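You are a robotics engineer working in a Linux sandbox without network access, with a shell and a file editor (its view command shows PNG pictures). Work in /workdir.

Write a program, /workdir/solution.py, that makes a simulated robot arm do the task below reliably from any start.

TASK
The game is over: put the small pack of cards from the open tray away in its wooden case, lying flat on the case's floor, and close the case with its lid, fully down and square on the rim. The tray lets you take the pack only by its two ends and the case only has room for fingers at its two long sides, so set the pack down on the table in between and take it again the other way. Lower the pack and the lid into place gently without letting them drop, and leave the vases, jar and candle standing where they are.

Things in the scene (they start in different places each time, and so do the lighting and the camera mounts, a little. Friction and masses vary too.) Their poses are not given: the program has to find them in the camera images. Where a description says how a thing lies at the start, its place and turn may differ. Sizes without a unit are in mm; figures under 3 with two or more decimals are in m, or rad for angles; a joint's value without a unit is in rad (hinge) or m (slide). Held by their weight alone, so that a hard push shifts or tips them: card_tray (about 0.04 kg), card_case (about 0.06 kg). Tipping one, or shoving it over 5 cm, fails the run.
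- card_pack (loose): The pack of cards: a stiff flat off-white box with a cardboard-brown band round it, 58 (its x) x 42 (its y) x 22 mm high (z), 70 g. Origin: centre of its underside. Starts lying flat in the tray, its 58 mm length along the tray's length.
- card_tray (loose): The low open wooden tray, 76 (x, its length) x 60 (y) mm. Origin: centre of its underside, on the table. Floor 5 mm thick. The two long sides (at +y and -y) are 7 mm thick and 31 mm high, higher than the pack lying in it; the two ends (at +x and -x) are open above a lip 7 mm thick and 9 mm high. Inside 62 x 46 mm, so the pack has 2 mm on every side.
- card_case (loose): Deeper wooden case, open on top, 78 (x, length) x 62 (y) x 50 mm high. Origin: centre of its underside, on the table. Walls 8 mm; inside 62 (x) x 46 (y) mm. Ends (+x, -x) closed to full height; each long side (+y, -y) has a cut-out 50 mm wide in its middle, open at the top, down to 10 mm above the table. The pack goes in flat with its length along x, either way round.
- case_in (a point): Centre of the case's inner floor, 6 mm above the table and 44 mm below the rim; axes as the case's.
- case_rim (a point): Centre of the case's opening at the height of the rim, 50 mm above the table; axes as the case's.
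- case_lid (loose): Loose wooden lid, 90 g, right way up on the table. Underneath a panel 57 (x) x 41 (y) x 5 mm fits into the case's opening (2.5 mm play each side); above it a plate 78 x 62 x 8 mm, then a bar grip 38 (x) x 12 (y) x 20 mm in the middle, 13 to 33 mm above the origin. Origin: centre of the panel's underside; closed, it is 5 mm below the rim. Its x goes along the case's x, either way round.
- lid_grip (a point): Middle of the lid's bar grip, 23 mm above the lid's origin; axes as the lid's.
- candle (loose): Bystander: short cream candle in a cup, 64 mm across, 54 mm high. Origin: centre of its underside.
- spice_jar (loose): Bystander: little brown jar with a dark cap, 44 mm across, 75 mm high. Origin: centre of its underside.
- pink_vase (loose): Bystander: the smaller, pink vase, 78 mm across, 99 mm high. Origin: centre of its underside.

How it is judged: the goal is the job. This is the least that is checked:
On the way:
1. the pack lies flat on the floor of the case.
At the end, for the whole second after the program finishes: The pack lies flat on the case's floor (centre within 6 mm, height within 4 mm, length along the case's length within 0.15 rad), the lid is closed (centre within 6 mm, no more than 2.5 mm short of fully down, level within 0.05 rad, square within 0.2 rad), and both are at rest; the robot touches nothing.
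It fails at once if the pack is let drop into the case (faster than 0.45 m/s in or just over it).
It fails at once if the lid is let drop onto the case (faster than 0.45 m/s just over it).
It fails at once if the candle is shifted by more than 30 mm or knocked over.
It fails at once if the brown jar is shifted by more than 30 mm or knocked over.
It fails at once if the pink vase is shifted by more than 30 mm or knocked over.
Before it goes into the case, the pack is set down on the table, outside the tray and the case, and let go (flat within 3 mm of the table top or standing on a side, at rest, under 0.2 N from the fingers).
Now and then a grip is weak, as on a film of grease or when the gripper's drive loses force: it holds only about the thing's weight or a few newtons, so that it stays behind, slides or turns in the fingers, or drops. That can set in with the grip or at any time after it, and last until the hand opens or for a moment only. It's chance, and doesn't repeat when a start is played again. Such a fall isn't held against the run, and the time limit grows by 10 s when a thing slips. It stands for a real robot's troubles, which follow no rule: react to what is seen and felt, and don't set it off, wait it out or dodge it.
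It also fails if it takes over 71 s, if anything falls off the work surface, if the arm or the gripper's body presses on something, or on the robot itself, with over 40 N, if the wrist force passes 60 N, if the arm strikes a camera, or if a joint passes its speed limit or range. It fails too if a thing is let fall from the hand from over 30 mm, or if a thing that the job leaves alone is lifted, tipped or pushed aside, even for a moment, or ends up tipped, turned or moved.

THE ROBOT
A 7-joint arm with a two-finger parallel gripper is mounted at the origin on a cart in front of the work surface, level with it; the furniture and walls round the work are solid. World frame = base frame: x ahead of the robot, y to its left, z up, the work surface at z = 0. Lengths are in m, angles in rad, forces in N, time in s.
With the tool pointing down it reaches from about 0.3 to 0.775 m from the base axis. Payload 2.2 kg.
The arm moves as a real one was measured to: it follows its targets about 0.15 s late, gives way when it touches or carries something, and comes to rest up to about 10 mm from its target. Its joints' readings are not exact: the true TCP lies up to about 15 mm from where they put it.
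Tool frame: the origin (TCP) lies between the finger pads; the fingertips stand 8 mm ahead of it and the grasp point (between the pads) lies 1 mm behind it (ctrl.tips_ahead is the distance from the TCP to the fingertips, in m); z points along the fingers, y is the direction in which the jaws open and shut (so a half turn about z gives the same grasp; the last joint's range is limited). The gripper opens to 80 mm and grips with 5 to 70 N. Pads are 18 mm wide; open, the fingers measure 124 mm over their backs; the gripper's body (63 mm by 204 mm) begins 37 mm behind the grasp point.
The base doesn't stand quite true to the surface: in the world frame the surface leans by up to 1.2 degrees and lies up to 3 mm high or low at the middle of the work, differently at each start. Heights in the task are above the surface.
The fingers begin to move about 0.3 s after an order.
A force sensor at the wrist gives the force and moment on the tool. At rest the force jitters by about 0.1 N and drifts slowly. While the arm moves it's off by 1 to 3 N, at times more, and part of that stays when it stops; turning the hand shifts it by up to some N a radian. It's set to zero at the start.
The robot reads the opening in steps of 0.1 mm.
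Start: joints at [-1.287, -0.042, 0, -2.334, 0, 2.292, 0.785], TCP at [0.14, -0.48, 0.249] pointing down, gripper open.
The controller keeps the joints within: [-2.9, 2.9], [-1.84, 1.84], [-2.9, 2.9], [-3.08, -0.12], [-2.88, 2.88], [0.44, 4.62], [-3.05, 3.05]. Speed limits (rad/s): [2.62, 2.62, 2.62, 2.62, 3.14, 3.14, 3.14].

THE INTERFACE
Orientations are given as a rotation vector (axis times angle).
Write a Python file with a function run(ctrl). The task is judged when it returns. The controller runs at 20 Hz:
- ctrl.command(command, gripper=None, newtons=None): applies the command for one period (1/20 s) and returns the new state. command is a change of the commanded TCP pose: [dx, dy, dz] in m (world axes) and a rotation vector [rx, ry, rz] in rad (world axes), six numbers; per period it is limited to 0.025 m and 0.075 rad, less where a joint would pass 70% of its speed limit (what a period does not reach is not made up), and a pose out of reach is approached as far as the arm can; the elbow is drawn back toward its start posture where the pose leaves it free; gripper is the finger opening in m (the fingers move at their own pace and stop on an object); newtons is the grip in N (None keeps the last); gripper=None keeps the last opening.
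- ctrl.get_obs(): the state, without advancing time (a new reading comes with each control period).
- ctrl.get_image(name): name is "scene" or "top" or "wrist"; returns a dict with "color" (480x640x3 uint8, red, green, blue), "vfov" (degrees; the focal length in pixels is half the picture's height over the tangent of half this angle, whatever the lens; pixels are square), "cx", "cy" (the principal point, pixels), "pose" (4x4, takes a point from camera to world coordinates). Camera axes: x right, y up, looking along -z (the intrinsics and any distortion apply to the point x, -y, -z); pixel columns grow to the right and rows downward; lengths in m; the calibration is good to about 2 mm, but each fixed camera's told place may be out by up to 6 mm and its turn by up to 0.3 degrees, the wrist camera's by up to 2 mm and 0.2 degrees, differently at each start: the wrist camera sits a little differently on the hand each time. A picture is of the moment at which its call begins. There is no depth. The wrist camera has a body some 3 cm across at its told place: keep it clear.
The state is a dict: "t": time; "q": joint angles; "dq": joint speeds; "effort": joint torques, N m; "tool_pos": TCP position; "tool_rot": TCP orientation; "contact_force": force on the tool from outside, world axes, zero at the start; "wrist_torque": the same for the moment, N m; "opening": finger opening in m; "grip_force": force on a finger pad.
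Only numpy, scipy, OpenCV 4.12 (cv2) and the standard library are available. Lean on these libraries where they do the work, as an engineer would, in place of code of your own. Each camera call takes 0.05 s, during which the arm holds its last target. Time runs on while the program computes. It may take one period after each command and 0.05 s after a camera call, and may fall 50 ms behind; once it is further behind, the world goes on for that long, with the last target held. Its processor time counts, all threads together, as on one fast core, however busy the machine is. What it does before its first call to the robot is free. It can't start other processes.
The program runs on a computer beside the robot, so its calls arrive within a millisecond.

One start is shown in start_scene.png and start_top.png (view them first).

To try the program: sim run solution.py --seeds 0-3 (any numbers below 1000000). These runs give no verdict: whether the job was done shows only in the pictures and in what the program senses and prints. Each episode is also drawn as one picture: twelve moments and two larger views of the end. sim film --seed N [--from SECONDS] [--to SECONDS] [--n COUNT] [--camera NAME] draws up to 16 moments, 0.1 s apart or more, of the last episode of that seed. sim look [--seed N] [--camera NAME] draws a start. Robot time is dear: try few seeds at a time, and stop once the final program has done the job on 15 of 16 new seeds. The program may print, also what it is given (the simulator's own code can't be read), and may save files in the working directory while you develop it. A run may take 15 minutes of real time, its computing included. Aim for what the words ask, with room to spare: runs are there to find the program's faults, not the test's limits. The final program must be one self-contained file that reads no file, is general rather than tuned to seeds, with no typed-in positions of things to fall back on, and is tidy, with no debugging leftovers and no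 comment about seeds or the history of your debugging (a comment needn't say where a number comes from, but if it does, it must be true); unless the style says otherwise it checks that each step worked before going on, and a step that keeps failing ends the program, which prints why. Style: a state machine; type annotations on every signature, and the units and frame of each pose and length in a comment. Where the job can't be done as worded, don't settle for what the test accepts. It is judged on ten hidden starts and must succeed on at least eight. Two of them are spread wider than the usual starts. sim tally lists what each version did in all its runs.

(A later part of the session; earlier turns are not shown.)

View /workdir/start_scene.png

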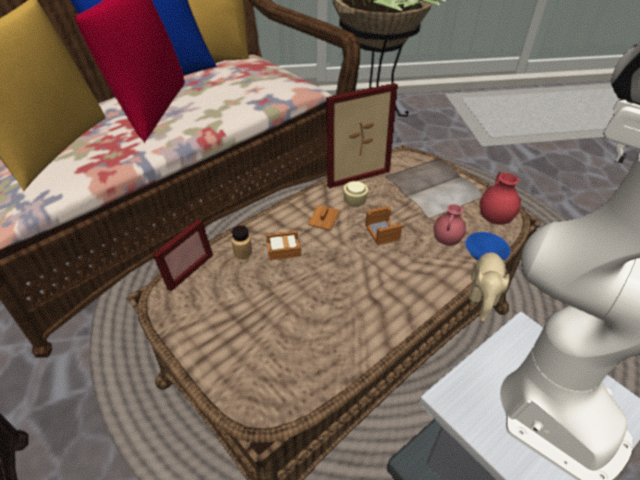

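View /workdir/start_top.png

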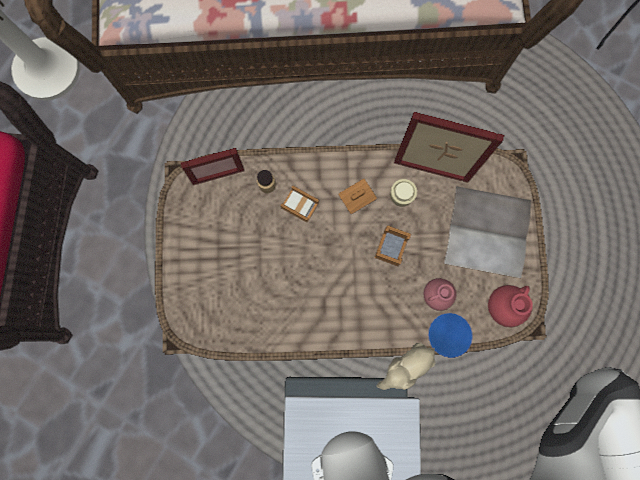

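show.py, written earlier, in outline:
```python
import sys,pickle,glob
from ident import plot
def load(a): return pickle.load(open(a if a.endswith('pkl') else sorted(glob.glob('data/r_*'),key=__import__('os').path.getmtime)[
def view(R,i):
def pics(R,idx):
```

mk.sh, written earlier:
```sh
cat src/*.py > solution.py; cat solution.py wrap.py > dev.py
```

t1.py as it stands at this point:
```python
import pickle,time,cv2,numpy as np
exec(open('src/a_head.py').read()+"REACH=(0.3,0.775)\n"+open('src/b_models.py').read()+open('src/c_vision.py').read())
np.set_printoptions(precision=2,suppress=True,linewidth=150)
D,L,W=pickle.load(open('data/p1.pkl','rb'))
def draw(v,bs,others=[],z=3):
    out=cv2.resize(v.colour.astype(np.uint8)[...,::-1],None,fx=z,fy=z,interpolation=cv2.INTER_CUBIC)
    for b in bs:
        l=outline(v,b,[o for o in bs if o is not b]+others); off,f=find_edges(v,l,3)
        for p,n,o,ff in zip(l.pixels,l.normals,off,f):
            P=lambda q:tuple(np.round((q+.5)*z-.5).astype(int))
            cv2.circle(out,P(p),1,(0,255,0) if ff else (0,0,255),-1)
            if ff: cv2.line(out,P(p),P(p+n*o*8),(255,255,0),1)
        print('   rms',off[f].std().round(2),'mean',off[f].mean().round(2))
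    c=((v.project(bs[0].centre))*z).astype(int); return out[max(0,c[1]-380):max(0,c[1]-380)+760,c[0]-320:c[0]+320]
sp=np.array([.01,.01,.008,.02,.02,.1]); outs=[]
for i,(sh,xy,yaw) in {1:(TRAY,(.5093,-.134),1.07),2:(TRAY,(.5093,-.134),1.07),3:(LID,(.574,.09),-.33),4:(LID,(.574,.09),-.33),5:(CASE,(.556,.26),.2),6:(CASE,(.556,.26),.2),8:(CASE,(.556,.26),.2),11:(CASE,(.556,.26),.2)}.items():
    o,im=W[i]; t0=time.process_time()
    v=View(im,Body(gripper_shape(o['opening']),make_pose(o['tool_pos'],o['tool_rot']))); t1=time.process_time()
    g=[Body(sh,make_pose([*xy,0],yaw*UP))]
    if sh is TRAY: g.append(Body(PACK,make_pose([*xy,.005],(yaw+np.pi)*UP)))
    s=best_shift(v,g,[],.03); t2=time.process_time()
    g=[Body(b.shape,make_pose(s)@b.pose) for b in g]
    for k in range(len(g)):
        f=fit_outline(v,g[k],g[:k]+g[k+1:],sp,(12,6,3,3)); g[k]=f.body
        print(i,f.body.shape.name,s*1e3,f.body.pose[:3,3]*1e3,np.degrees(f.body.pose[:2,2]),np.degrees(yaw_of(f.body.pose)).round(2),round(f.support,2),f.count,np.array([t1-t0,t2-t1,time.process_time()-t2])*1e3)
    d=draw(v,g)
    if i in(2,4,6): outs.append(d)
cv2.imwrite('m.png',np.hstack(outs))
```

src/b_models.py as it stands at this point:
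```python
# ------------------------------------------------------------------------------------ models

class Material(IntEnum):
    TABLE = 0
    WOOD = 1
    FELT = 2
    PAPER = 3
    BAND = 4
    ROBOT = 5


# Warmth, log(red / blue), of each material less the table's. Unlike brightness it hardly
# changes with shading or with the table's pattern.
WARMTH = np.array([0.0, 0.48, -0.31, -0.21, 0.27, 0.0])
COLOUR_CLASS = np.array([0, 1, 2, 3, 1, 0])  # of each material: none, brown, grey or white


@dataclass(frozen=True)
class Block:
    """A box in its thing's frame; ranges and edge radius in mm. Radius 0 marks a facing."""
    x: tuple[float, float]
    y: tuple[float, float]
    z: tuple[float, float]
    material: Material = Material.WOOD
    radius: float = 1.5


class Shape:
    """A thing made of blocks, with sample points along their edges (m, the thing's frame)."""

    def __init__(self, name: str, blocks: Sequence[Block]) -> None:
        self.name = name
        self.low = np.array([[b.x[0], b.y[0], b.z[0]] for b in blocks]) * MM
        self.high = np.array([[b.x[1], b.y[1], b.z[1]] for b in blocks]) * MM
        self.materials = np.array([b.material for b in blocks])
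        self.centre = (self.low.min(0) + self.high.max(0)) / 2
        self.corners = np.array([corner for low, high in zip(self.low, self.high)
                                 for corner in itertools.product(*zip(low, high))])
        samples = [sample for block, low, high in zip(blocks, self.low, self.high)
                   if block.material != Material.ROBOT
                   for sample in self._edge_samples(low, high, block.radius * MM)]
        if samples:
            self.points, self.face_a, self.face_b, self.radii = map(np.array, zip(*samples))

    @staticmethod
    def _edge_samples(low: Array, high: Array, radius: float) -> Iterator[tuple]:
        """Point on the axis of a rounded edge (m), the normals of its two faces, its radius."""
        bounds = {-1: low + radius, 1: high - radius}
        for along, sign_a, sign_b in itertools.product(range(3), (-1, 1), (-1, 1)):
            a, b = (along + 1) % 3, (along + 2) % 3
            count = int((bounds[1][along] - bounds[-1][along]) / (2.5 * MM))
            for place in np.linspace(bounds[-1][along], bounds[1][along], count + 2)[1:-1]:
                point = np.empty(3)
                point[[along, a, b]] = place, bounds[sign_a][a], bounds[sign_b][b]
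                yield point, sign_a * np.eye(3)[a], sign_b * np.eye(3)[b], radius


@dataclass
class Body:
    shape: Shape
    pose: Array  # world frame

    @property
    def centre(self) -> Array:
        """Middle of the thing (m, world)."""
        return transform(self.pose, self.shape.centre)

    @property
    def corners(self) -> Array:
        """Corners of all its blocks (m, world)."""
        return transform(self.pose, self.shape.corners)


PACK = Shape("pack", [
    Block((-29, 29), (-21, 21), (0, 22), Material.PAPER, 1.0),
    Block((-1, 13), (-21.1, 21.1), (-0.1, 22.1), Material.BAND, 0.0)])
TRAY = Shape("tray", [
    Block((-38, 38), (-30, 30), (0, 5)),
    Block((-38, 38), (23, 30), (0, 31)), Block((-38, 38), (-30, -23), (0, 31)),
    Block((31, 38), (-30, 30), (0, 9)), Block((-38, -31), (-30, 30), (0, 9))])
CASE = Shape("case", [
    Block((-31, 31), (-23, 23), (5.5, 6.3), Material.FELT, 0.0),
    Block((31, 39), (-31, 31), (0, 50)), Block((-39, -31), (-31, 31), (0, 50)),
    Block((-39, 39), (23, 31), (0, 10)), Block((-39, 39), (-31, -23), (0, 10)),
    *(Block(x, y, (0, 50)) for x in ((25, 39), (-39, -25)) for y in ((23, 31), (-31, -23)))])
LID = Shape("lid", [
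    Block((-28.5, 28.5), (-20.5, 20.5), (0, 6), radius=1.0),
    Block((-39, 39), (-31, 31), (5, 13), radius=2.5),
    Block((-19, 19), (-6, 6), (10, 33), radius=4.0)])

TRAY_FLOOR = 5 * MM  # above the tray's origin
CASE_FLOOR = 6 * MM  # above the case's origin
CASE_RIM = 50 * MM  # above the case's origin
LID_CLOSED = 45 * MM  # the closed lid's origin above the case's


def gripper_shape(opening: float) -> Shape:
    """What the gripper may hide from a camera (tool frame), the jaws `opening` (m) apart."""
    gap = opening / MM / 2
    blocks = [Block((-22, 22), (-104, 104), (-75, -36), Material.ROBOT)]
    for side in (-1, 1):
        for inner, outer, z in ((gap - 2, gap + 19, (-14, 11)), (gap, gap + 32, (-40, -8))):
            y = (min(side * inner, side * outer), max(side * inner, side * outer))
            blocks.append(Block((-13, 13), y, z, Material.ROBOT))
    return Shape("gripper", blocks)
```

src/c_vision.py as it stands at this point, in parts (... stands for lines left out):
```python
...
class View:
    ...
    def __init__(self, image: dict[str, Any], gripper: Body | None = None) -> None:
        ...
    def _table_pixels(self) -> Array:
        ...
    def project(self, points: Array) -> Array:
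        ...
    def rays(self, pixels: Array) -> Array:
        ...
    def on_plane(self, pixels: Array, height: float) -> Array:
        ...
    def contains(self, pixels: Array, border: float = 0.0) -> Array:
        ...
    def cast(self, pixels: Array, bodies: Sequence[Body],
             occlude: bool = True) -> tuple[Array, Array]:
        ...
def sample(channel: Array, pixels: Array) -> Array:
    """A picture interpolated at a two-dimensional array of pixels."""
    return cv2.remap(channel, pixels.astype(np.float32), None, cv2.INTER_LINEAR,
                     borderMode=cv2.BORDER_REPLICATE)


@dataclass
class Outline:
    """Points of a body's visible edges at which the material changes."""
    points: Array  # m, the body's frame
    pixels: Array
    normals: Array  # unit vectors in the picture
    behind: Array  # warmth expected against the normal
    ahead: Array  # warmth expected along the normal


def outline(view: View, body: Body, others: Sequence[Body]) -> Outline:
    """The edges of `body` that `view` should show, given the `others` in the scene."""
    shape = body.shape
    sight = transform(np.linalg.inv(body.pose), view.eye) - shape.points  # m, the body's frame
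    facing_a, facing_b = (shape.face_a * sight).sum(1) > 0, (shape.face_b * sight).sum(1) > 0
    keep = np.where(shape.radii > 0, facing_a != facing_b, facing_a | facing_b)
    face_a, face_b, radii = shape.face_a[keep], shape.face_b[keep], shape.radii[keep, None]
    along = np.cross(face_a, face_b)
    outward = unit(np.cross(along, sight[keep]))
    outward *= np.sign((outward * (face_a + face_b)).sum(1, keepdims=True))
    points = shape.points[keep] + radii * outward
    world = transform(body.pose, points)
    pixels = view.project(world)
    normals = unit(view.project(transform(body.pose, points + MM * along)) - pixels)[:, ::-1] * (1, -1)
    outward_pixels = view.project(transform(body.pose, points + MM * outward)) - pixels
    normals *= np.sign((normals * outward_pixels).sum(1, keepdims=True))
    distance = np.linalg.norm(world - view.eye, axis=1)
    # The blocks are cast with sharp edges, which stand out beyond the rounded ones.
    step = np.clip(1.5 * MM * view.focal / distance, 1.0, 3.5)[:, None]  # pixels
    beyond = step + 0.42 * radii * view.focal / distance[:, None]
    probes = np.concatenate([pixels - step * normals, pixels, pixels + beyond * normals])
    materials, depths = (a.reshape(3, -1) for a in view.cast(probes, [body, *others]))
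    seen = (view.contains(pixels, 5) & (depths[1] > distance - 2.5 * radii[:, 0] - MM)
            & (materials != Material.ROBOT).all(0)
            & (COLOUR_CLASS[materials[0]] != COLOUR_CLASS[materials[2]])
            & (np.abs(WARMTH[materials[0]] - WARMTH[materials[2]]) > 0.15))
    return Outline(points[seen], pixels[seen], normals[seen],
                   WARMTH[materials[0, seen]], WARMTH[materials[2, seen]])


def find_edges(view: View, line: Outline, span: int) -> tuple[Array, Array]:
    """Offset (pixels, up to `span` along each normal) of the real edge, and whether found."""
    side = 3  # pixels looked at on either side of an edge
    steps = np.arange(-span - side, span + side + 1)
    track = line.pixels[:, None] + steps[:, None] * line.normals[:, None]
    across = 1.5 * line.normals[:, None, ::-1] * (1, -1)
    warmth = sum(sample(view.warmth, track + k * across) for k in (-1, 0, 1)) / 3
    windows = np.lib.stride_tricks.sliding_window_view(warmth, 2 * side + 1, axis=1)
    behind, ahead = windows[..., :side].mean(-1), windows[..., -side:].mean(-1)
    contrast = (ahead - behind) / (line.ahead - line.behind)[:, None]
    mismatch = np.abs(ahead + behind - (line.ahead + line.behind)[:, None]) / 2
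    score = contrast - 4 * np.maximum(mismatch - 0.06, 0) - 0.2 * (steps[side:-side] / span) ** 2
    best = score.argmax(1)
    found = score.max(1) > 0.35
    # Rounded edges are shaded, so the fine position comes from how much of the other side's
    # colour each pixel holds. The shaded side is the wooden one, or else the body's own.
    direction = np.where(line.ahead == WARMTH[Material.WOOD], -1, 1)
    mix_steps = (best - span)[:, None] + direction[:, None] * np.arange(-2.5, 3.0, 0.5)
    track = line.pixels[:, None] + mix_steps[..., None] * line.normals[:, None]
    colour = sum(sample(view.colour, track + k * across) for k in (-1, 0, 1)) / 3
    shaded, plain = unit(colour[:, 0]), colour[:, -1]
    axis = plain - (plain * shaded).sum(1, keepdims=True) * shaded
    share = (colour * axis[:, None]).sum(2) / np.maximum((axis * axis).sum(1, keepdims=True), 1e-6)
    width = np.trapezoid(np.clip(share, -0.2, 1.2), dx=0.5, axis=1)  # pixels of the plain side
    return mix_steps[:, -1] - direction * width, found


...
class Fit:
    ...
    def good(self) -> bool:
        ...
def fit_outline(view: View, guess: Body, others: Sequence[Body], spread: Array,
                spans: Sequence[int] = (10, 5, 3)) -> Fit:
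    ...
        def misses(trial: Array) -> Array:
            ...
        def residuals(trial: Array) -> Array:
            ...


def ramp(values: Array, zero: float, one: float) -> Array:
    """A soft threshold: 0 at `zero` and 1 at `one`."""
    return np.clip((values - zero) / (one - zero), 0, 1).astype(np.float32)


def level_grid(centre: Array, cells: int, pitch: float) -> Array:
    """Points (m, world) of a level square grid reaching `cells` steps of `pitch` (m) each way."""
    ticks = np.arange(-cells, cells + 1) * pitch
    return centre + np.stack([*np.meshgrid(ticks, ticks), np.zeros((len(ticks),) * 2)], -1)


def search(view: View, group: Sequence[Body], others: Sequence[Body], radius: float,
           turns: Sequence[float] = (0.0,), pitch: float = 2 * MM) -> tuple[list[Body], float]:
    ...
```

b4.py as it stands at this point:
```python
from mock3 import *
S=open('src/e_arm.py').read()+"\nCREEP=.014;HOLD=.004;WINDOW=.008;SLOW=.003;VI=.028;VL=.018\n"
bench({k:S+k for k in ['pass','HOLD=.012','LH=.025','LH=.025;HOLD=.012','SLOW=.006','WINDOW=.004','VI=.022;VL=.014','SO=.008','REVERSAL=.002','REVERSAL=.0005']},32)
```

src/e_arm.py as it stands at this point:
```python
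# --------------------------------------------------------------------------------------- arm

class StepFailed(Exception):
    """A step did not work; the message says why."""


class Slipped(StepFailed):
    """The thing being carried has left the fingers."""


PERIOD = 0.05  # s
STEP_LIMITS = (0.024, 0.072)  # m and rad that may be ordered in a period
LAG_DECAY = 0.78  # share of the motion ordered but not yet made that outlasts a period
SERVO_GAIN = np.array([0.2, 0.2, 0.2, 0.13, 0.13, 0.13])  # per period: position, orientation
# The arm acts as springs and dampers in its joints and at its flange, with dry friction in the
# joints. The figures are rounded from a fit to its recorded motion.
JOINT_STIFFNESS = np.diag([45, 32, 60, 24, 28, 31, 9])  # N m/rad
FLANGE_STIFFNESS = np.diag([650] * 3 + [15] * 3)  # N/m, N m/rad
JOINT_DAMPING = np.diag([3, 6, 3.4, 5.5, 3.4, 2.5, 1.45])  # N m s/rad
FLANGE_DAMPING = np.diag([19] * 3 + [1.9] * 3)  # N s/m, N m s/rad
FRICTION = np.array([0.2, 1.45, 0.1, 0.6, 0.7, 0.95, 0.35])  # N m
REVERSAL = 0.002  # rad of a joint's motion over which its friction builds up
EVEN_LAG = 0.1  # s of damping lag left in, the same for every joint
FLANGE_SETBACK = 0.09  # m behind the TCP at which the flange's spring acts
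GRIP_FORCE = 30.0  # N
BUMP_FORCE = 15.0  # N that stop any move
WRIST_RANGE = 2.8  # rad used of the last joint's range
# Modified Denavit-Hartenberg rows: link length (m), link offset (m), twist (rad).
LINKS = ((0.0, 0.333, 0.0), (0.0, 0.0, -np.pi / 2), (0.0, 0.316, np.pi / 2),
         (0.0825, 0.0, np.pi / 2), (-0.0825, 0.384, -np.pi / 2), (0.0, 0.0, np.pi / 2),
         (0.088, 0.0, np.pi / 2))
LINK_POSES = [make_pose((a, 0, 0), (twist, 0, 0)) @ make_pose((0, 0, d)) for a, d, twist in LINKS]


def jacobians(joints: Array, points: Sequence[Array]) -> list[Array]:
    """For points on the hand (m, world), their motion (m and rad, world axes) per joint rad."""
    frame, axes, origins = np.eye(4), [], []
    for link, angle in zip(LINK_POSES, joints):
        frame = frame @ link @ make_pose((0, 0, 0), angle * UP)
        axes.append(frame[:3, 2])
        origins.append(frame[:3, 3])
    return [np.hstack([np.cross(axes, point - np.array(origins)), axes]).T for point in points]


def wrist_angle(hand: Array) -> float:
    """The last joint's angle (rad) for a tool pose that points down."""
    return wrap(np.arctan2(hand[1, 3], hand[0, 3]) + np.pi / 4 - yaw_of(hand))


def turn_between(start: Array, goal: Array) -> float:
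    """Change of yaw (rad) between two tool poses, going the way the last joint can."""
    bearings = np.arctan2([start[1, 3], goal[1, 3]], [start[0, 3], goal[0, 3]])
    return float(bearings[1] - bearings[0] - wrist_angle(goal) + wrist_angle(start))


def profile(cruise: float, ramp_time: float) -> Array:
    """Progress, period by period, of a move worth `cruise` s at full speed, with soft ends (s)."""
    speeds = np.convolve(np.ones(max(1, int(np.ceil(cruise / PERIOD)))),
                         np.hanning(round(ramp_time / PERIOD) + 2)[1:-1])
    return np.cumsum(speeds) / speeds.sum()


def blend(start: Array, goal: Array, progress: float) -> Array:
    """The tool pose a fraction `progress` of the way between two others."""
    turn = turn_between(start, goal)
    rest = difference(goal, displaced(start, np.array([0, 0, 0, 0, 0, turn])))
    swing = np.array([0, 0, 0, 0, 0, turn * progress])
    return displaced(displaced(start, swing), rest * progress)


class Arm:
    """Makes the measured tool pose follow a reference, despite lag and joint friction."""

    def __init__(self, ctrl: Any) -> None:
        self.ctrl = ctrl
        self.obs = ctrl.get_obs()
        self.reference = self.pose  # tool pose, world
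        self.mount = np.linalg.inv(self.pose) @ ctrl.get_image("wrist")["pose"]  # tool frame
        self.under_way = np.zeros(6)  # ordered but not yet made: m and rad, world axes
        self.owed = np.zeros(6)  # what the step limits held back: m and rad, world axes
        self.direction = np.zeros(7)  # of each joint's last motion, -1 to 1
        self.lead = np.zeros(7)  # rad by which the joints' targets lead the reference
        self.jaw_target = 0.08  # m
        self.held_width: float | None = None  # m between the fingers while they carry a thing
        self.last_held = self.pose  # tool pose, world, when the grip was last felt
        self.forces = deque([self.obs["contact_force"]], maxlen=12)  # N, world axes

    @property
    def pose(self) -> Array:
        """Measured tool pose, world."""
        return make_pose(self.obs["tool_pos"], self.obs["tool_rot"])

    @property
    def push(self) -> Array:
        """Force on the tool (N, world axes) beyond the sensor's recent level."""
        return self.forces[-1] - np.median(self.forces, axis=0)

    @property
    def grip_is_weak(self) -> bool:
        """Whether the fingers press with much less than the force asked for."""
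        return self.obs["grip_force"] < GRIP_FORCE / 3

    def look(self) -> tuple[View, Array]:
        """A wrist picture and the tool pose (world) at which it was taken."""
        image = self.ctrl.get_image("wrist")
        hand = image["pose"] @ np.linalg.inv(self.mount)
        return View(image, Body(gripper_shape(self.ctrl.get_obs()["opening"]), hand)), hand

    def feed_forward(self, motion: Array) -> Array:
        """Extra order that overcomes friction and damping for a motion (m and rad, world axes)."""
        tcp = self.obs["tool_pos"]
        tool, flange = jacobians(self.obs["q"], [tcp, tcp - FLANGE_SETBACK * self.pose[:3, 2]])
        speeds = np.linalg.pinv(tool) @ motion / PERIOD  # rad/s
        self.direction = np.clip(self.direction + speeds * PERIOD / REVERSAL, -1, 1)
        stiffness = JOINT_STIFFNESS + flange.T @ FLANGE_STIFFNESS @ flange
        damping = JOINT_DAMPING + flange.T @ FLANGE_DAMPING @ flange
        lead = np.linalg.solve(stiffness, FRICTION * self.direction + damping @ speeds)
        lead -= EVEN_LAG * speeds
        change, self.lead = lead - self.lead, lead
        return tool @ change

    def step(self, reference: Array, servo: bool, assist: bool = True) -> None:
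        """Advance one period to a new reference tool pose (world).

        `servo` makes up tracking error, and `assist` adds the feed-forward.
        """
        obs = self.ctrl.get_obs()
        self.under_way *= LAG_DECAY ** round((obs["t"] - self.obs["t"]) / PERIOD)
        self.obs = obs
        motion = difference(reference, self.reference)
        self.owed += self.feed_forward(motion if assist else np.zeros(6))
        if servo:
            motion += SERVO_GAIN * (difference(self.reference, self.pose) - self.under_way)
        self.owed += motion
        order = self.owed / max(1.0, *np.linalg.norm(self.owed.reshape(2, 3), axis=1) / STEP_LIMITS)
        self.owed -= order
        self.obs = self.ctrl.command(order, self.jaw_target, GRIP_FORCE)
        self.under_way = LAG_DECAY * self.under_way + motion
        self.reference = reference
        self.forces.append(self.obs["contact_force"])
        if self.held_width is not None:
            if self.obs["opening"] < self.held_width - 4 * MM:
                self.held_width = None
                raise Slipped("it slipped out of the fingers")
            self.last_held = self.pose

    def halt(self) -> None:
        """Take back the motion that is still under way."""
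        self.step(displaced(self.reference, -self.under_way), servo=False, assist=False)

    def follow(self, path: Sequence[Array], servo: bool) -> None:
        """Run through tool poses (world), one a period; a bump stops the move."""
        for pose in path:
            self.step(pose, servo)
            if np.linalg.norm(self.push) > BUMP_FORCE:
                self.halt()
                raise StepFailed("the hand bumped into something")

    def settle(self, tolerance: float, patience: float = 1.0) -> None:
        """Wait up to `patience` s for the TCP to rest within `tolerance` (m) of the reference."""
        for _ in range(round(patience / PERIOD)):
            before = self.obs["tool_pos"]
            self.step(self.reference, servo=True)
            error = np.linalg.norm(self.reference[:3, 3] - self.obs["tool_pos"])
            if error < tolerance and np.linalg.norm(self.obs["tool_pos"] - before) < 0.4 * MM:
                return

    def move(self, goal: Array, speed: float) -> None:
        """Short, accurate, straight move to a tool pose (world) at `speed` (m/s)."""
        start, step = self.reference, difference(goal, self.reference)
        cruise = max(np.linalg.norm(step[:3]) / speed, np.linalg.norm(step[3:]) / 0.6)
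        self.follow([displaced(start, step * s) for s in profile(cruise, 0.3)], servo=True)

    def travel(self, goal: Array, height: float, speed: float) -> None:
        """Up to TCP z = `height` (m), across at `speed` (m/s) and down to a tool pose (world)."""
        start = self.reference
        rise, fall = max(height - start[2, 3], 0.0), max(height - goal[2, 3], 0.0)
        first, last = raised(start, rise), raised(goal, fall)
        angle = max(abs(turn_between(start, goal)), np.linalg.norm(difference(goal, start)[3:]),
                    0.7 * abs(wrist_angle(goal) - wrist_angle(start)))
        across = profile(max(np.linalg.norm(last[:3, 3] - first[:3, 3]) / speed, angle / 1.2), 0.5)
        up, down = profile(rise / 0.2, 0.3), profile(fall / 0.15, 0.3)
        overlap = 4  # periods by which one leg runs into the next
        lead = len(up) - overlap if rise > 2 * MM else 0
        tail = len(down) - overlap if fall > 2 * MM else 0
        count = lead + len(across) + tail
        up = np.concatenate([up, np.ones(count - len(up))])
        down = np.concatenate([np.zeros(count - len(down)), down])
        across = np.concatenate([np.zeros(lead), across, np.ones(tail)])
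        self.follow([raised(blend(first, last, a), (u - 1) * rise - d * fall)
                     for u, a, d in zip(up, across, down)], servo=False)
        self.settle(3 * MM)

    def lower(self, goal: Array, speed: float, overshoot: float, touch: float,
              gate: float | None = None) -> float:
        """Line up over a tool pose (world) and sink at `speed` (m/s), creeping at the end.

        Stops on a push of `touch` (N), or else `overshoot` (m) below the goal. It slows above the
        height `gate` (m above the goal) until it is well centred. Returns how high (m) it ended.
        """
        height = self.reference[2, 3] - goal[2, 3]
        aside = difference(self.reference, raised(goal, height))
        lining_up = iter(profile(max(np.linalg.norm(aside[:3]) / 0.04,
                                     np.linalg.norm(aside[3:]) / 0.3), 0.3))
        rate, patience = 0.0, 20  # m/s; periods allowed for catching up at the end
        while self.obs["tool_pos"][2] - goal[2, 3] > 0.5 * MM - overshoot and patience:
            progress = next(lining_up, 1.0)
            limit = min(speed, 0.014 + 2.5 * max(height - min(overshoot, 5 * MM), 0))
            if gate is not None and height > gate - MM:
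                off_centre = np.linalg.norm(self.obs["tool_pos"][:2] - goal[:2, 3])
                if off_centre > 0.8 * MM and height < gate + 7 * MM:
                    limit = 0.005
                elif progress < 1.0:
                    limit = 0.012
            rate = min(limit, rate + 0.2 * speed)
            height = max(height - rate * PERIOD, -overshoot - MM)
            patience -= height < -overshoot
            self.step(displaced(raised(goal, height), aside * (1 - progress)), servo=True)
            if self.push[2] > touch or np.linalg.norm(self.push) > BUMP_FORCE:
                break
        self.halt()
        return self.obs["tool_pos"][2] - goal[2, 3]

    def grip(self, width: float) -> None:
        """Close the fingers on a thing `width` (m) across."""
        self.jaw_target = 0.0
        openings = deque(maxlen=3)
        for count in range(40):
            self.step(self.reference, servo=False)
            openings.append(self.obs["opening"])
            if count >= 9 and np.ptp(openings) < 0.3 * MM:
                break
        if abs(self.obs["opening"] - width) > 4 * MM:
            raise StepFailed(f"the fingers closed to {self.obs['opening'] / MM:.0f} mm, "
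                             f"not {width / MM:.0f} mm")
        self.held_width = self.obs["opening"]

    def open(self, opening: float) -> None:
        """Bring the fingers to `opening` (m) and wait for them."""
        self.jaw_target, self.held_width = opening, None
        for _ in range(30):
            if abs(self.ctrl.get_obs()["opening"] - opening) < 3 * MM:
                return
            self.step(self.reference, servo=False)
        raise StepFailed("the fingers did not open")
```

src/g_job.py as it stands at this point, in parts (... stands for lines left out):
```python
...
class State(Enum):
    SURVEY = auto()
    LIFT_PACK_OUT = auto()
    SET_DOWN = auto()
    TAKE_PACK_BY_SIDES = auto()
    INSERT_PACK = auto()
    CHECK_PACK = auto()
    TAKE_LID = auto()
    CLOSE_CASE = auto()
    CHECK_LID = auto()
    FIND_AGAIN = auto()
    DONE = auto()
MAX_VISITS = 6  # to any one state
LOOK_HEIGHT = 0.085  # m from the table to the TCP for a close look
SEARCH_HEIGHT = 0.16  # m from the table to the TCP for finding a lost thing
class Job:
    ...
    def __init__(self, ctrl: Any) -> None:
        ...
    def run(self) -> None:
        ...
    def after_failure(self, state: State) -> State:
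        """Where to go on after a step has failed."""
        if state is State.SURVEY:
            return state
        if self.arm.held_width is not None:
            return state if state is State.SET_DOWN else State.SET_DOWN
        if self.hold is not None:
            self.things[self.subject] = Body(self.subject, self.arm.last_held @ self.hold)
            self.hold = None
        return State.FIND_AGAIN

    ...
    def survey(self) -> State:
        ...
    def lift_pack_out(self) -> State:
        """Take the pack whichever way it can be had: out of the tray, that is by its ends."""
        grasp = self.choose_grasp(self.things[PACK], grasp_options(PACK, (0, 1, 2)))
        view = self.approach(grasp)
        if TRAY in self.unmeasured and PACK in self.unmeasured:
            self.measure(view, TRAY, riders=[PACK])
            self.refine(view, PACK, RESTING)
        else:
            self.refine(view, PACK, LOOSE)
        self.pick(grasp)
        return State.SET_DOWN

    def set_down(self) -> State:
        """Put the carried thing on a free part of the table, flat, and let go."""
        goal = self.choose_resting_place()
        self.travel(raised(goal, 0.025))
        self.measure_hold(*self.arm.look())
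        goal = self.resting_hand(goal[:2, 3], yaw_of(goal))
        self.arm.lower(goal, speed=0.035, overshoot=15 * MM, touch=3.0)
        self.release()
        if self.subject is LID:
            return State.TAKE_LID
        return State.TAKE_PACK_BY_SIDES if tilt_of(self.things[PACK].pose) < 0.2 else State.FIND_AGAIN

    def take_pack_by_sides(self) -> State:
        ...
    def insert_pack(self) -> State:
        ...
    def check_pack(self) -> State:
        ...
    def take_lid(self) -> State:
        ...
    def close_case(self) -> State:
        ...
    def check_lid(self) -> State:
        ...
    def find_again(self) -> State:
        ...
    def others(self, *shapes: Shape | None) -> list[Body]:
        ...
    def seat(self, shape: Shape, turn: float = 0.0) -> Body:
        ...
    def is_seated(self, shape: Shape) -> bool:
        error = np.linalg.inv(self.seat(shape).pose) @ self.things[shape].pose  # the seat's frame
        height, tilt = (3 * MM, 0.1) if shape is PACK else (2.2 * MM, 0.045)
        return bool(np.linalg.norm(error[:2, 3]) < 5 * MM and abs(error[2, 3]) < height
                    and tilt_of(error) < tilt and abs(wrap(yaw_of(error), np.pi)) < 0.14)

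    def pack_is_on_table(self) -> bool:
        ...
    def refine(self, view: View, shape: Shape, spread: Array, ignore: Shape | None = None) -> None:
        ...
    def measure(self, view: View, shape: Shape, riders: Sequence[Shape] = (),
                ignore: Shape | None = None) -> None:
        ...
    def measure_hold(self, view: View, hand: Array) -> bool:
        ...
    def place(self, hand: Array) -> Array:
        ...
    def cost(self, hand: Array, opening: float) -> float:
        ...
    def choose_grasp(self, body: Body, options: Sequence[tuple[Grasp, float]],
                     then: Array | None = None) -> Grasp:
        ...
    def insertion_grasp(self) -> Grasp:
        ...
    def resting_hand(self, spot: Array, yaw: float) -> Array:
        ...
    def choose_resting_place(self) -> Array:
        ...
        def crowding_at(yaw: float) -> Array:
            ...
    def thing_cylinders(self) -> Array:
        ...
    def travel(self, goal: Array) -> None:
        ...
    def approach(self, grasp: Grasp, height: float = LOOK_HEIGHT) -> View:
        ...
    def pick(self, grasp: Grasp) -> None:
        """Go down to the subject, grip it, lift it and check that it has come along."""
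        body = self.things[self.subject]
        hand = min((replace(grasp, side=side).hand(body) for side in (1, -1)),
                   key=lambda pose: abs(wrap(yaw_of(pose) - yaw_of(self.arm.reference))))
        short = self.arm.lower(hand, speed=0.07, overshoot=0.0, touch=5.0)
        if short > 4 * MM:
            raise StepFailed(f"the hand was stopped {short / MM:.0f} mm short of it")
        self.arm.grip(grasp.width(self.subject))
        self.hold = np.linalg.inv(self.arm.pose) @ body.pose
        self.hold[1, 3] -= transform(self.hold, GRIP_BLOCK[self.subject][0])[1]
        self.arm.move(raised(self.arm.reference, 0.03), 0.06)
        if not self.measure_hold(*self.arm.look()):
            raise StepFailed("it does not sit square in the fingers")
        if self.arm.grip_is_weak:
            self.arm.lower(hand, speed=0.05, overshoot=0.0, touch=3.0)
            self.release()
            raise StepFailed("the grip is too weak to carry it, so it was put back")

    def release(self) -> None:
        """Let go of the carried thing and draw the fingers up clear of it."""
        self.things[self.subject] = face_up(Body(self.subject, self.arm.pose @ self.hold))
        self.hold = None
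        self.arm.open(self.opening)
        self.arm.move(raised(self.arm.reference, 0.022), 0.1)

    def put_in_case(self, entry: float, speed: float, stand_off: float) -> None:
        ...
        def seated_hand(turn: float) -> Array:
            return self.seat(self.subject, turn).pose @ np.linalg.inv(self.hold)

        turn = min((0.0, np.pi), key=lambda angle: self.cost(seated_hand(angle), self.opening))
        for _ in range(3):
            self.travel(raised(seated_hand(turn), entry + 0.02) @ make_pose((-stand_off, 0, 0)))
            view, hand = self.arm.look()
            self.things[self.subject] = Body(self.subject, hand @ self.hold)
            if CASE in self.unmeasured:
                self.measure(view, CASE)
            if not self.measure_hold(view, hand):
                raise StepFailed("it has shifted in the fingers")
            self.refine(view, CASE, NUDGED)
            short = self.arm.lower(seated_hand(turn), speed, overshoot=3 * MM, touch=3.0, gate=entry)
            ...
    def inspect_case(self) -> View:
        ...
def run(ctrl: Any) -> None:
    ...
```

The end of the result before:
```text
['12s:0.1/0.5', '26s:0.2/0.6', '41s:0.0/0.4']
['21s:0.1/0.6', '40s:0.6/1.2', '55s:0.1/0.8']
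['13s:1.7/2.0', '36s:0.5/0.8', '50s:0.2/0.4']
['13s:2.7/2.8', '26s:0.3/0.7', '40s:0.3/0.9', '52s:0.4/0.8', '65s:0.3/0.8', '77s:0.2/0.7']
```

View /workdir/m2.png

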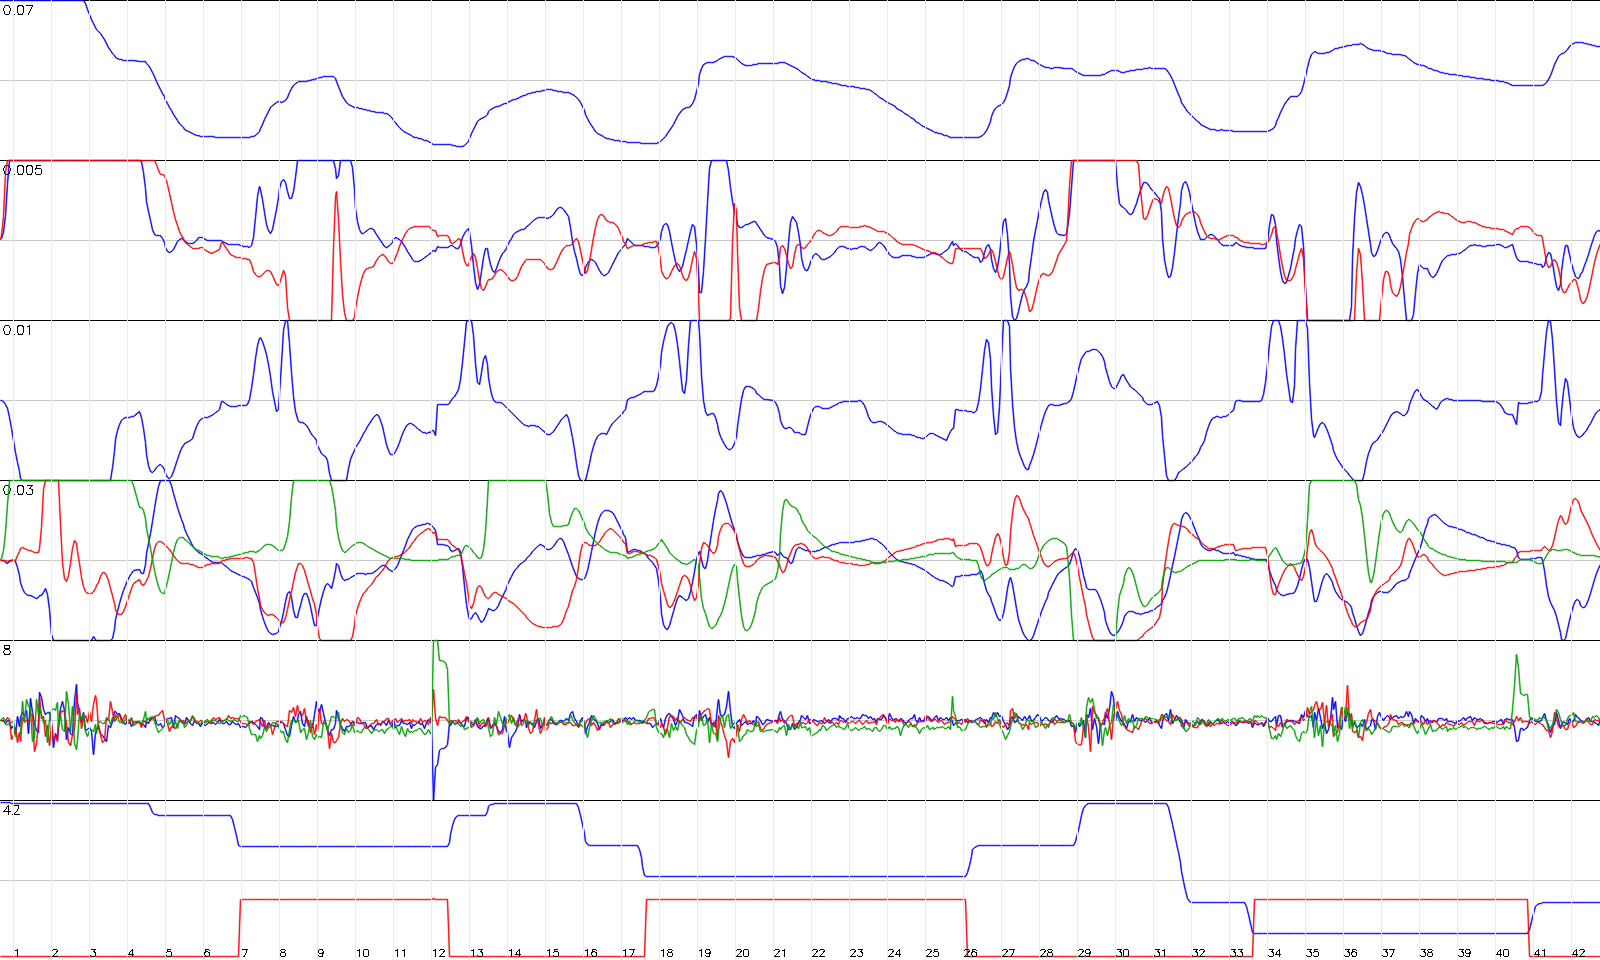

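```bash
cd /workdir; python3 - <<'E'
def edit(fn,*pairs):
    s=open(fn).read()
    for a,b in pairs:
        assert a in s,(fn,a)
        s=s.replace(a,b)
    open(fn,'w').write(s)
edit('src/b_models.py',("Block((-38, 38), (-30, 30), (0, 5)),","Block((-31, 31), (-23, 23), (4.5, 5), Material.FELT, 0.0),"))
edit('src/c_vision.py',
("    ahead: Array  # warmth expected along the normal\n","    ahead: Array  # warmth expected along the normal\n    white: Array  # whether the pack's bright top lies against the normal\n"),
("    along = np.cross(face_a, face_b)\n","    upward = np.where(facing_a[keep, None], face_a, face_b) @ body.pose[2, :3] > 0.9\n    along = np.cross(face_a, face_b)\n"),
("""    return Outline(points[seen], pixels[seen], normals[seen],
                   WARMTH[materials[0, seen]], WARMTH[materials[2, seen]])""","""    white = upward & (materials[0] == Material.PAPER) & (radii[:, 0] > 0) & (shape is PACK)
    return Outline(points[seen], pixels[seen], normals[seen],
                   WARMTH[materials[0, seen]], WARMTH[materials[2, seen]], white[seen])"""),
("    best = score.argmax(1)\n","""    # Felt has much the same warmth as the pack, but is far darker than the pack's top.
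    inside = sample(view.brightness, track[:, :-2 * side])
    score -= line.white[:, None] * ramp(inside, 0.3, 0.1)
    best = score.argmax(1)
"""))
s=open('src/c_vision.py').read()
a=s.index("def ramp(");b=s.index("def level_grid");r=s[a:b];s=s[:a]+s[b:];s=s.replace("@dataclass\nclass Outline",r+"@dataclass\nclass Outline");open('src/c_vision.py','w').write(s)
edit('src/e_arm.py',
('''    """The tool pose a fraction `progress` of the way between two others."""
''','''    """The tool pose a fraction `progress` of the way between two others, on an arc round the base."""
'''),
("    return displaced(displaced(start, swing), rest * progress)\n","""    pose = displaced(displaced(start, swing), rest * progress)
    first, last = complex(*start[:2, 3]), complex(*goal[:2, 3])
    place = first * (last / first) ** progress
    pose[:2, 3] = place.real, place.imag
    return pose
"""),
("        across = profile(max(np.linalg.norm(last[:3, 3] - first[:3, 3]) / speed, angle / 1.2), 0.5)\n",
"""        way = np.array([blend(first, last, s)[:3, 3] for s in np.linspace(0, 1, 5)])
        length = 4 * np.linalg.norm(np.diff(way, axis=0), axis=1).max()
        across = profile(max(length / speed, angle / 1.2), 0.5)
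"""),
("maxlen=12)  # N, world axes","maxlen=16)  # N, world axes"),
('''    @property
    def push(self) -> Array:
        """Force on the tool (N, world axes) beyond the sensor's recent level."""
        return self.forces[-1] - np.median(self.forces, axis=0)
''','''    @property
    def bumped(self) -> bool:
        """Whether something pushes hard on the tool."""
        return bool(np.linalg.norm(self.forces[-1]) > BUMP_FORCE)

    def touches(self) -> bool:
        """Whether the tool is being pushed up, compared with the force sensor's recent level.

        A thing in a weak grip slides in the fingers, so a small but lasting push counts too.
        """
        upward = np.array(self.forces)[:, 2]
        upward -= np.median(upward)
        if self.held_width is None:
            return bool(upward[-1] > 5.0)
        return bool(upward[-1] > 3.0 or upward[-3:].min() > 1.2)
'''),
("            if np.linalg.norm(self.push) > BUMP_FORCE:\n","            if self.bumped:\n"),
("if self.push[2] > touch or np.linalg.norm(self.push) > BUMP_FORCE:","if self.touches() or self.bumped:"),
("""overshoot: float, touch: float,
              gate: float | None = None) -> float:""","""overshoot: float = 0.0,
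              gate: float | None = None, play: float = 0.8 * MM) -> float:"""),
("""        Stops on a push of `touch` (N), or else `overshoot` (m) below the goal. It slows above the
        height `gate` (m above the goal) until it is well centred. Returns how high (m) it ended.""",
"""        Stops on touching, or else `overshoot` (m) below the goal. Near the height `gate` (m above
        the goal) it slows until centred to within `play` (m). Returns how high (m) it ended."""),
("if off_centre > 0.8 * MM and height","if off_centre > play and height"),
("                elif progress < 1.0:\n                    limit = 0.012","                elif progress < 1.0:\n                    limit = min(limit, max(0.012, speed / 2))"),
('''    def open(self''','''    def unload(self) -> None:
        """Stop pressing down on whatever the tool rests on."""
        depth = max(self.obs["tool_pos"][2] - self.reference[2, 3], 0.0)
        for _ in range(4):
            self.step(raised(self.reference, depth / 4), servo=False)

    def open(self'''),
)
edit('src/g_job.py',
("overshoot=15 * MM, touch=3.0)","overshoot=12 * MM)"),("speed=0.035","speed=0.03"),
("self.arm.lower(hand, speed=0.07, overshoot=0.0, touch=5.0)","self.arm.lower(hand, speed=0.06, gate=0.016, play=3 * MM)"),
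("self.arm.lower(hand, speed=0.05, overshoot=0.0, touch=3.0)","self.arm.lower(hand, speed=0.03)"),
("overshoot=3 * MM, touch=3.0, gate","overshoot=3 * MM, gate"),
("        self.hold = None\n        self.arm.open(self.opening)\n","        self.hold, self.arm.held_width, self.arm.jaw_target = None, None, self.opening\n        self.arm.unload()\n        self.arm.open(self.opening)\n"),
("height, tilt = (3 * MM, 0.1) if shape is PACK","height, tilt = (4 * MM, 0.1) if shape is PACK"),
("""            self.refine(view, PACK, LOOSE)
""","""            self.refine(view, PACK, LOOSE)
            if self.is_seated(PACK):
                return State.CHECK_PACK
"""))
E
sh mk.sh; cat > re1.py <<'E'
from show import *
np.set_printoptions(precision=1,suppress=True)
for fn in sorted(glob.glob('data/r_*')):
    R=load(fn)
    for i,n,g,p,oth,sup,cnt,sp,spans in R['F']:
        if n=='pack' and (np.allclose(sp,SETTLED) or np.allclose(sp,IN_HAND)):
            O=[Body(SH[a],b) for a,b in oth];f=fit_outline(view(R,i),Body(PACK,g),O,sp,spans)
            if np.allclose(sp,SETTLED):
                c=dict(oth)['case'];e=np.linalg.inv(c)@f.body.pose;print(fn[-8:],i,'seat',e[:3,3]*1e3,np.degrees(tilt_of(e)).round(1),f.support,f.count)
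            else: print('   hand',round(sup,2),round(f.support,2),f.count,difference(f.body.pose,p)[:3]*1e3)
E
python3 re1.py
```

```text
   hand 1.0 1.0 72 [ 0. -0. -0.]
   hand 0.98 0.98 81 [0. 0. 0.]
   hand 1.0 1.0 45 [0. 0. 0.]
   hand 0.97 0.97 31 [0. 0. 0.]
4221.pkl 10 seat [ 1.  -1.3  6.4] 0.1 1.0 76
   hand 0.79 0.97 66 [-0.  0. -0.]
   hand 0.98 0.98 79 [0. 0. 0.]
   hand 1.0 1.0 51 [0. 0. 0.]
   hand 1.0 1.0 39 [0. 0. 0.]
0548.pkl 8 seat [0.5 0.1 7.3] 0.7 1.0 78
   hand 0.51 0.97 62 [-2.   0.4  4.5]
   hand 0.97 0.97 77 [0. 0. 0.]
   hand 1.0 1.0 49 [0. 0. 0.]
   hand 0.95 0.95 37 [0. 0. 0.]
3116.pkl 12 seat [-0.4  0.2  8. ] 1.5 1.0 80
   hand 0.79 0.98 62 [-0.  0. -0.]
   hand 0.97 0.97 75 [0. 0. 0.]
   hand 1.0 1.0 63 [0. 0. 0.]
   hand 0.98 0.98 50 [0. 0. 0.]
6984.pkl 11 seat [-2.4  0.2  7.4] 0.8 0.9868421052631579 75
   hand 0.77 0.98 62 [-0. -0.  0.]
   hand 0.97 0.97 75 [0. 0. 0.]
   hand 1.0 1.0 49 [0. 0. 0.]
   hand 1.0 1.0 37 [0. 0. 0.]
7646.pkl 8 seat [ 0.  -1.3  7.1] 0.7 0.8589743589743589 67
   hand 0.97 0.97 28 [0. 0. 0.]
   hand 1.0 1.0 49 [0. 0. 0.]
   hand 1.0 1.0 49 [0. 0. 0.]
   hand 0.95 0.95 35 [0. 0. 0.]
7646.pkl 16 seat [-0.1 -0.9  7. ] 0.5 0.8589743589743589 67
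   hand 0.96 0.96 27 [0. 0. 0.]
   hand 1.0 1.0 49 [0. 0. 0.]
   hand 1.0 1.0 49 [0. 0. 0.]
   hand 0.95 0.95 35 [0. 0. 0.]
7646.pkl 24 seat [-1.1 -0.9  8.4] 1.6 0.9743589743589743 76
```

```bash
cd /workdir; cat > inj.sh <<'E'
# usage: inj.sh name seed "condition"
cat dev.py > inj_$1.py; cat >> inj_$1.py <<X
QUIET=True
_n=[0]
def inject(c,g,n):
    J=JOB
    if _n[0]==0 and J.hold is not None and J.arm.held_width:
        p=J.arm.obs['tool_pos']; d=lambda s:np.linalg.norm(p[:2]-J.things[s].pose[:2,3]); ends=abs(J.hold[1,0])>.7; pack=J.subject is PACK; z=p[2]-J.level
        if $3: _n[0]=1; print('   INJECT',J.arm.obs['t'])
    if 0<_n[0]<6:
        _n[0]+=1; return c,(J.arm.held_width or .04)+.006,n
    return c,g,n
X
sim run inj_$1.py --seeds $2 > inj_$1.log 2>&1
E
sh inj.sh B 5 "pack and ends and z>.05 and d(TRAY)>0.0005 and np.linalg.norm(J.arm.reference[:2,3]-J.things[TRAY].pose[:2,3])>0.002 and J.arm.reference[2,3]-J.level>.058" 
sh inj.sh C 6 "pack and not ends and d(CASE)<.12"; sh inj.sh F 7 "not pack and d(CASE)<.09"; cat inj_B.log inj_C.log inj_F.log
```

```text
seed 5: ran (59.98 s, 2.83 s of it while the program computed)
  peaks (forces smoothed over 0.04 s; joint_speed as a share of its limit): {'wrist_N': 2.96, 'joint_speed': 0.49}
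  printed:
      0.1 s  SURVEY
      0.6 s  LIFT_PACK_OUT
                grasp Grasp(axis=0, side=1, slide=0.0, lift=0.006) yaw -11 crowd 0.00
                lower: end 0.4  1.9s  maxlat 1.2  rot [ 0.1 -0.1  0.8] F [ 0.  -0.2 -0.1 -0.1]
      8.9 s  SET_DOWN
       INJECT 9.2667
             pack: it slipped out of the fingers
     10.0 s  FIND_AGAIN
             pack: it cannot be seen where it was lost
     13.5 s  FIND_AGAIN
                seat pack [ 154.9 -251.6   13.5] tilt 41.8 yaw -66.5
     15.9 s  LIFT_PACK_OUT
                seat pack [ 156.6 -252.7   16.6] tilt 43.1 yaw -66.1
                grasp Grasp(axis=0, side=1, slide=0.0, lift=0.006) yaw -1 crowd 0.00
                lower: end 0.1  2.6s  maxlat 2.1  rot [ 0.   0.  -0.1] F [ 0.  -0.   0.2  0.1]
             pack: it does not sit square in the fingers
     22.0 s  SET_DOWN
                lower: end -3.4  1.8s  maxlat 5.8  rot [ 0.5 -0.1 -0.2] F [-1.1 -0.2  3.1  2.4]
     27.7 s  FIND_AGAIN
                seat pack [  89.  -113.7   -4.6] tilt 0.7 yaw -1.8
     30.4 s  TAKE_PACK_BY_SIDES
                grasp Grasp(axis=1, side=-1, slide=0.0, lift=0.006) yaw -24 crowd 0.00
                lower: end 0.2  1.8s  maxlat 1.7  rot [-0.   0.  -0.6] F [-0.2 -0.4 -0.2 -0.4]
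     36.5 s  INSERT_PACK
                lower: end 0.7  3.7s  maxlat 0.7  rot [ 0.   0.  -0.1] F [-1.  -0.7  3.   2. ]
     43.4 s  CHECK_PACK
                seat pack [-1.5  0.9  0.6] tilt 0.1 yaw 0.2
     45.2 s  TAKE_LID
                grasp Grasp(axis=1, side=-1, slide=0.0, lift=0.003) yaw -7 crowd 0.00
                lower: end 0.3  2.4s  maxlat 2.4  rot [ 0.  -0.1 -0. ] F [ 0.1 -0.1  0.   0. ]
     51.2 s  CLOSE_CASE
                lower: end 0.6  2.5s  maxlat 0.4  rot [ 0.1  0.1 -0. ] F [1.2 1.4 1.5 2.7]
     57.4 s  CHECK_LID
                seat lid [-0.6  0.1  1. ] tilt 0.1 yaw 0.2
     58.6 s  Done: the pack is in the case and the lid is closed.
    data/r_5913154600.pkl weak at [9.6]
seed 5 drawn, picture: /workdir/pics/film_21_5.png
1 run
seed 6: ran (66.6 s, 1.5 s of it while the program computed)
  peaks (forces smoothed over 0.04 s; joint_speed as a share of its limit): {'wrist_N': 5.92, 'joint_speed': 0.35}
  printed:
      0.1 s  SURVEY
      0.6 s  LIFT_PACK_OUT
                grasp Grasp(axis=0, side=1, slide=0.0, lift=0.006) yaw -1 crowd 0.00
                lower: end 0.1  2.2s  maxlat 2.1  rot [ 0.2 -0.1 -0.1] F [0.1 0.3 0.1 0.1]
      8.5 s  SET_DOWN
                lower: end 1.7  1.5s  maxlat 3.9  rot [ 0.3 -0.6  0. ] F [-0.5 -0.2 10.6  1. ]
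     13.8 s  TAKE_PACK_BY_SIDES
                grasp Grasp(axis=1, side=1, slide=0.0, lift=0.006) yaw 170 crowd 0.00
                lower: end 0.3  1.9s  maxlat 0.9  rot [-0.   0.   0.3] F [-0.2 -0.   0.1 -0. ]
     19.3 s  INSERT_PACK
       INJECT 20.3
             pack: it slipped out of the fingers
     21.0 s  FIND_AGAIN
                seat pack [ 7.1 10.6 31.8] tilt 87.0 yaw -86.4
     24.4 s  LIFT_PACK_OUT
                seat pack [ 8.3 10.3 31.7] tilt 87.1 yaw 88.2
                grasp Grasp(axis=1, side=1, slide=0.0, lift=0.006) yaw 153 crowd 0.00
                lower: end 0.9  2.7s  maxlat 1.6  rot [-0.1  0.  -0. ] F [4.8 5.3 5.2 5.6]
             pack: it does not sit square in the fingers
     30.3 s  SET_DOWN
                lower: end -2.3  1.7s  maxlat 5.3  rot [ 0.1 -0.1  0. ] F [-1.1 -1.1  4.2  2.6]
     35.8 s  FIND_AGAIN
                seat pack [119.4  27.   -5.8] tilt 0.4 yaw -0.1
     38.0 s  TAKE_PACK_BY_SIDES
                grasp Grasp(axis=1, side=-1, slide=0.0, lift=0.006) yaw 173 crowd 0.00
                lower: end 0.1  2.4s  maxlat 2.2  rot [0.1 0.  0. ] F [ 0.3 -0.1  0.  -0.1]
     43.4 s  INSERT_PACK
                lower: end 0.8  4.2s  maxlat 0.6  rot [0.  0.1 0.1] F [-0.7 -0.8  4.   0. ]
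     50.7 s  CHECK_PACK
                seat pack [-0.1  0.4  2.4] tilt 1.3 yaw -0.4
     51.9 s  TAKE_LID
                grasp Grasp(axis=1, side=1, slide=0.0, lift=0.003) yaw -173 crowd 0.00
                lower: end 0.5  2.0s  maxlat 2.3  rot [ 0.  -0.1 -0.1] F [ 0.5  0.1  0.3 -0. ]
     57.9 s  CLOSE_CASE
                lower: end 0.7  2.5s  maxlat 1.4  rot [ 0.   0.  -0.1] F [-0.4 -0.6  3.1  0.1]
     64.1 s  CHECK_LID
                seat lid [-1.9 -0.3  1.3] tilt 0.2 yaw -0.1
     65.2 s  Done: the pack is in the case and the lid is closed.
    data/r_5965001068.pkl weak at [20.6]
seed 6 drawn, picture: /workdir/pics/film_22_6.png
1 run
seed 7: ran (63.78 s, 2.63 s of it while the program computed)
  peaks (forces smoothed over 0.04 s; joint_speed as a share of its limit): {'wrist_N': 11.89, 'joint_speed': 0.38}
  printed:
      0.1 s  SURVEY
      0.6 s  LIFT_PACK_OUT
                grasp Grasp(axis=0, side=1, slide=0.0, lift=0.006) yaw 4 crowd 0.00
                lower: end 0.1  2.3s  maxlat 1.1  rot [ 0. -0. -0.] F [ 0.3 -0.  -0.1 -0. ]
      9.4 s  SET_DOWN
                lower: end 0.6  1.5s  maxlat 2.3  rot [-0.1 -0.4  0.5] F [-0.6 -0.5  3.2  3.7]
     14.5 s  TAKE_PACK_BY_SIDES
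                grasp Grasp(axis=1, side=1, slide=0.0, lift=0.006) yaw 17 crowd 0.00
                lower: end 0.3  1.9s  maxlat 1.3  rot [-0.  -0.   0.3] F [ 0.3  0.  -0.3 -0.1]
     20.5 s  INSERT_PACK
                lower: end 0.8  4.0s  maxlat 0.4  rot [ 0.  0. -0.] F [0.9 1.9 2.5 3.3]
     27.9 s  CHECK_PACK
                seat pack [ 0.6 -1.5  1. ] tilt 0.3 yaw -0.2
     29.1 s  TAKE_LID
                grasp Grasp(axis=1, side=-1, slide=0.0, lift=0.003) yaw 86 crowd 0.00
                lower: end 0.1  2.1s  maxlat 0.7  rot [-0.  -0.   0.1] F [ 0.   0.1 -0.2 -0.1]
     35.1 s  CLOSE_CASE
       INJECT 36.7083
             lid: it slipped out of the fingers
     37.4 s  FIND_AGAIN
                seat lid [ -0.5  -2.6 -49.6] tilt 37.8 yaw 77.5
     40.7 s  TAKE_LID
                grasp Grasp(axis=0, side=-1, slide=0.0, lift=0.006) yaw 5 crowd 0.00
                lower: end 46.7  1.4s  maxlat 0.0  rot [ 8.8  0.4 -0.7] F [4.1 5.1 6.4 8.1]
             lid: the hand was stopped 47 mm short of it
     43.6 s  FIND_AGAIN
             lid: it has fallen over
     45.7 s  FIND_AGAIN
                seat lid [ 12.5   0.3 -15.7] tilt 28.1 yaw -84.6
     47.5 s  TAKE_LID
             lid: the lid does not look as expected
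     49.3 s  FIND_AGAIN
                seat lid [-11.3   4.2 -49.4] tilt 32.9 yaw 80.6
     51.7 s  TAKE_LID
             lid: the lid does not look as expected
     53.4 s  FIND_AGAIN
                seat lid [ -6.1   6.  -51.6] tilt 27.9 yaw -86.3
     55.9 s  TAKE_LID
                grasp Grasp(axis=0, side=-1, slide=0.0, lift=0.003) yaw 22 crowd 0.00
                lower: end 28.5  1.4s  maxlat 0.0  rot [-0.3 -0.2  0.3] F [ 0.8  3.5 10.9 11.1]
             lid: the hand was stopped 28 mm short of it
     58.8 s  FIND_AGAIN
                seat lid [ 12.3  -2.  -21.2] tilt 35.1 yaw 82.2
     60.8 s  TAKE_LID
             lid: the lid does not look as expected
    Giving up: FIND_AGAIN was tried 6 times. Last trouble: lid: the lid does not look as expected.
    data/r_6017072374.pkl weak at [37.1]
seed 7 drawn, picture: /workdir/pics/film_23_7.png
1 run
```

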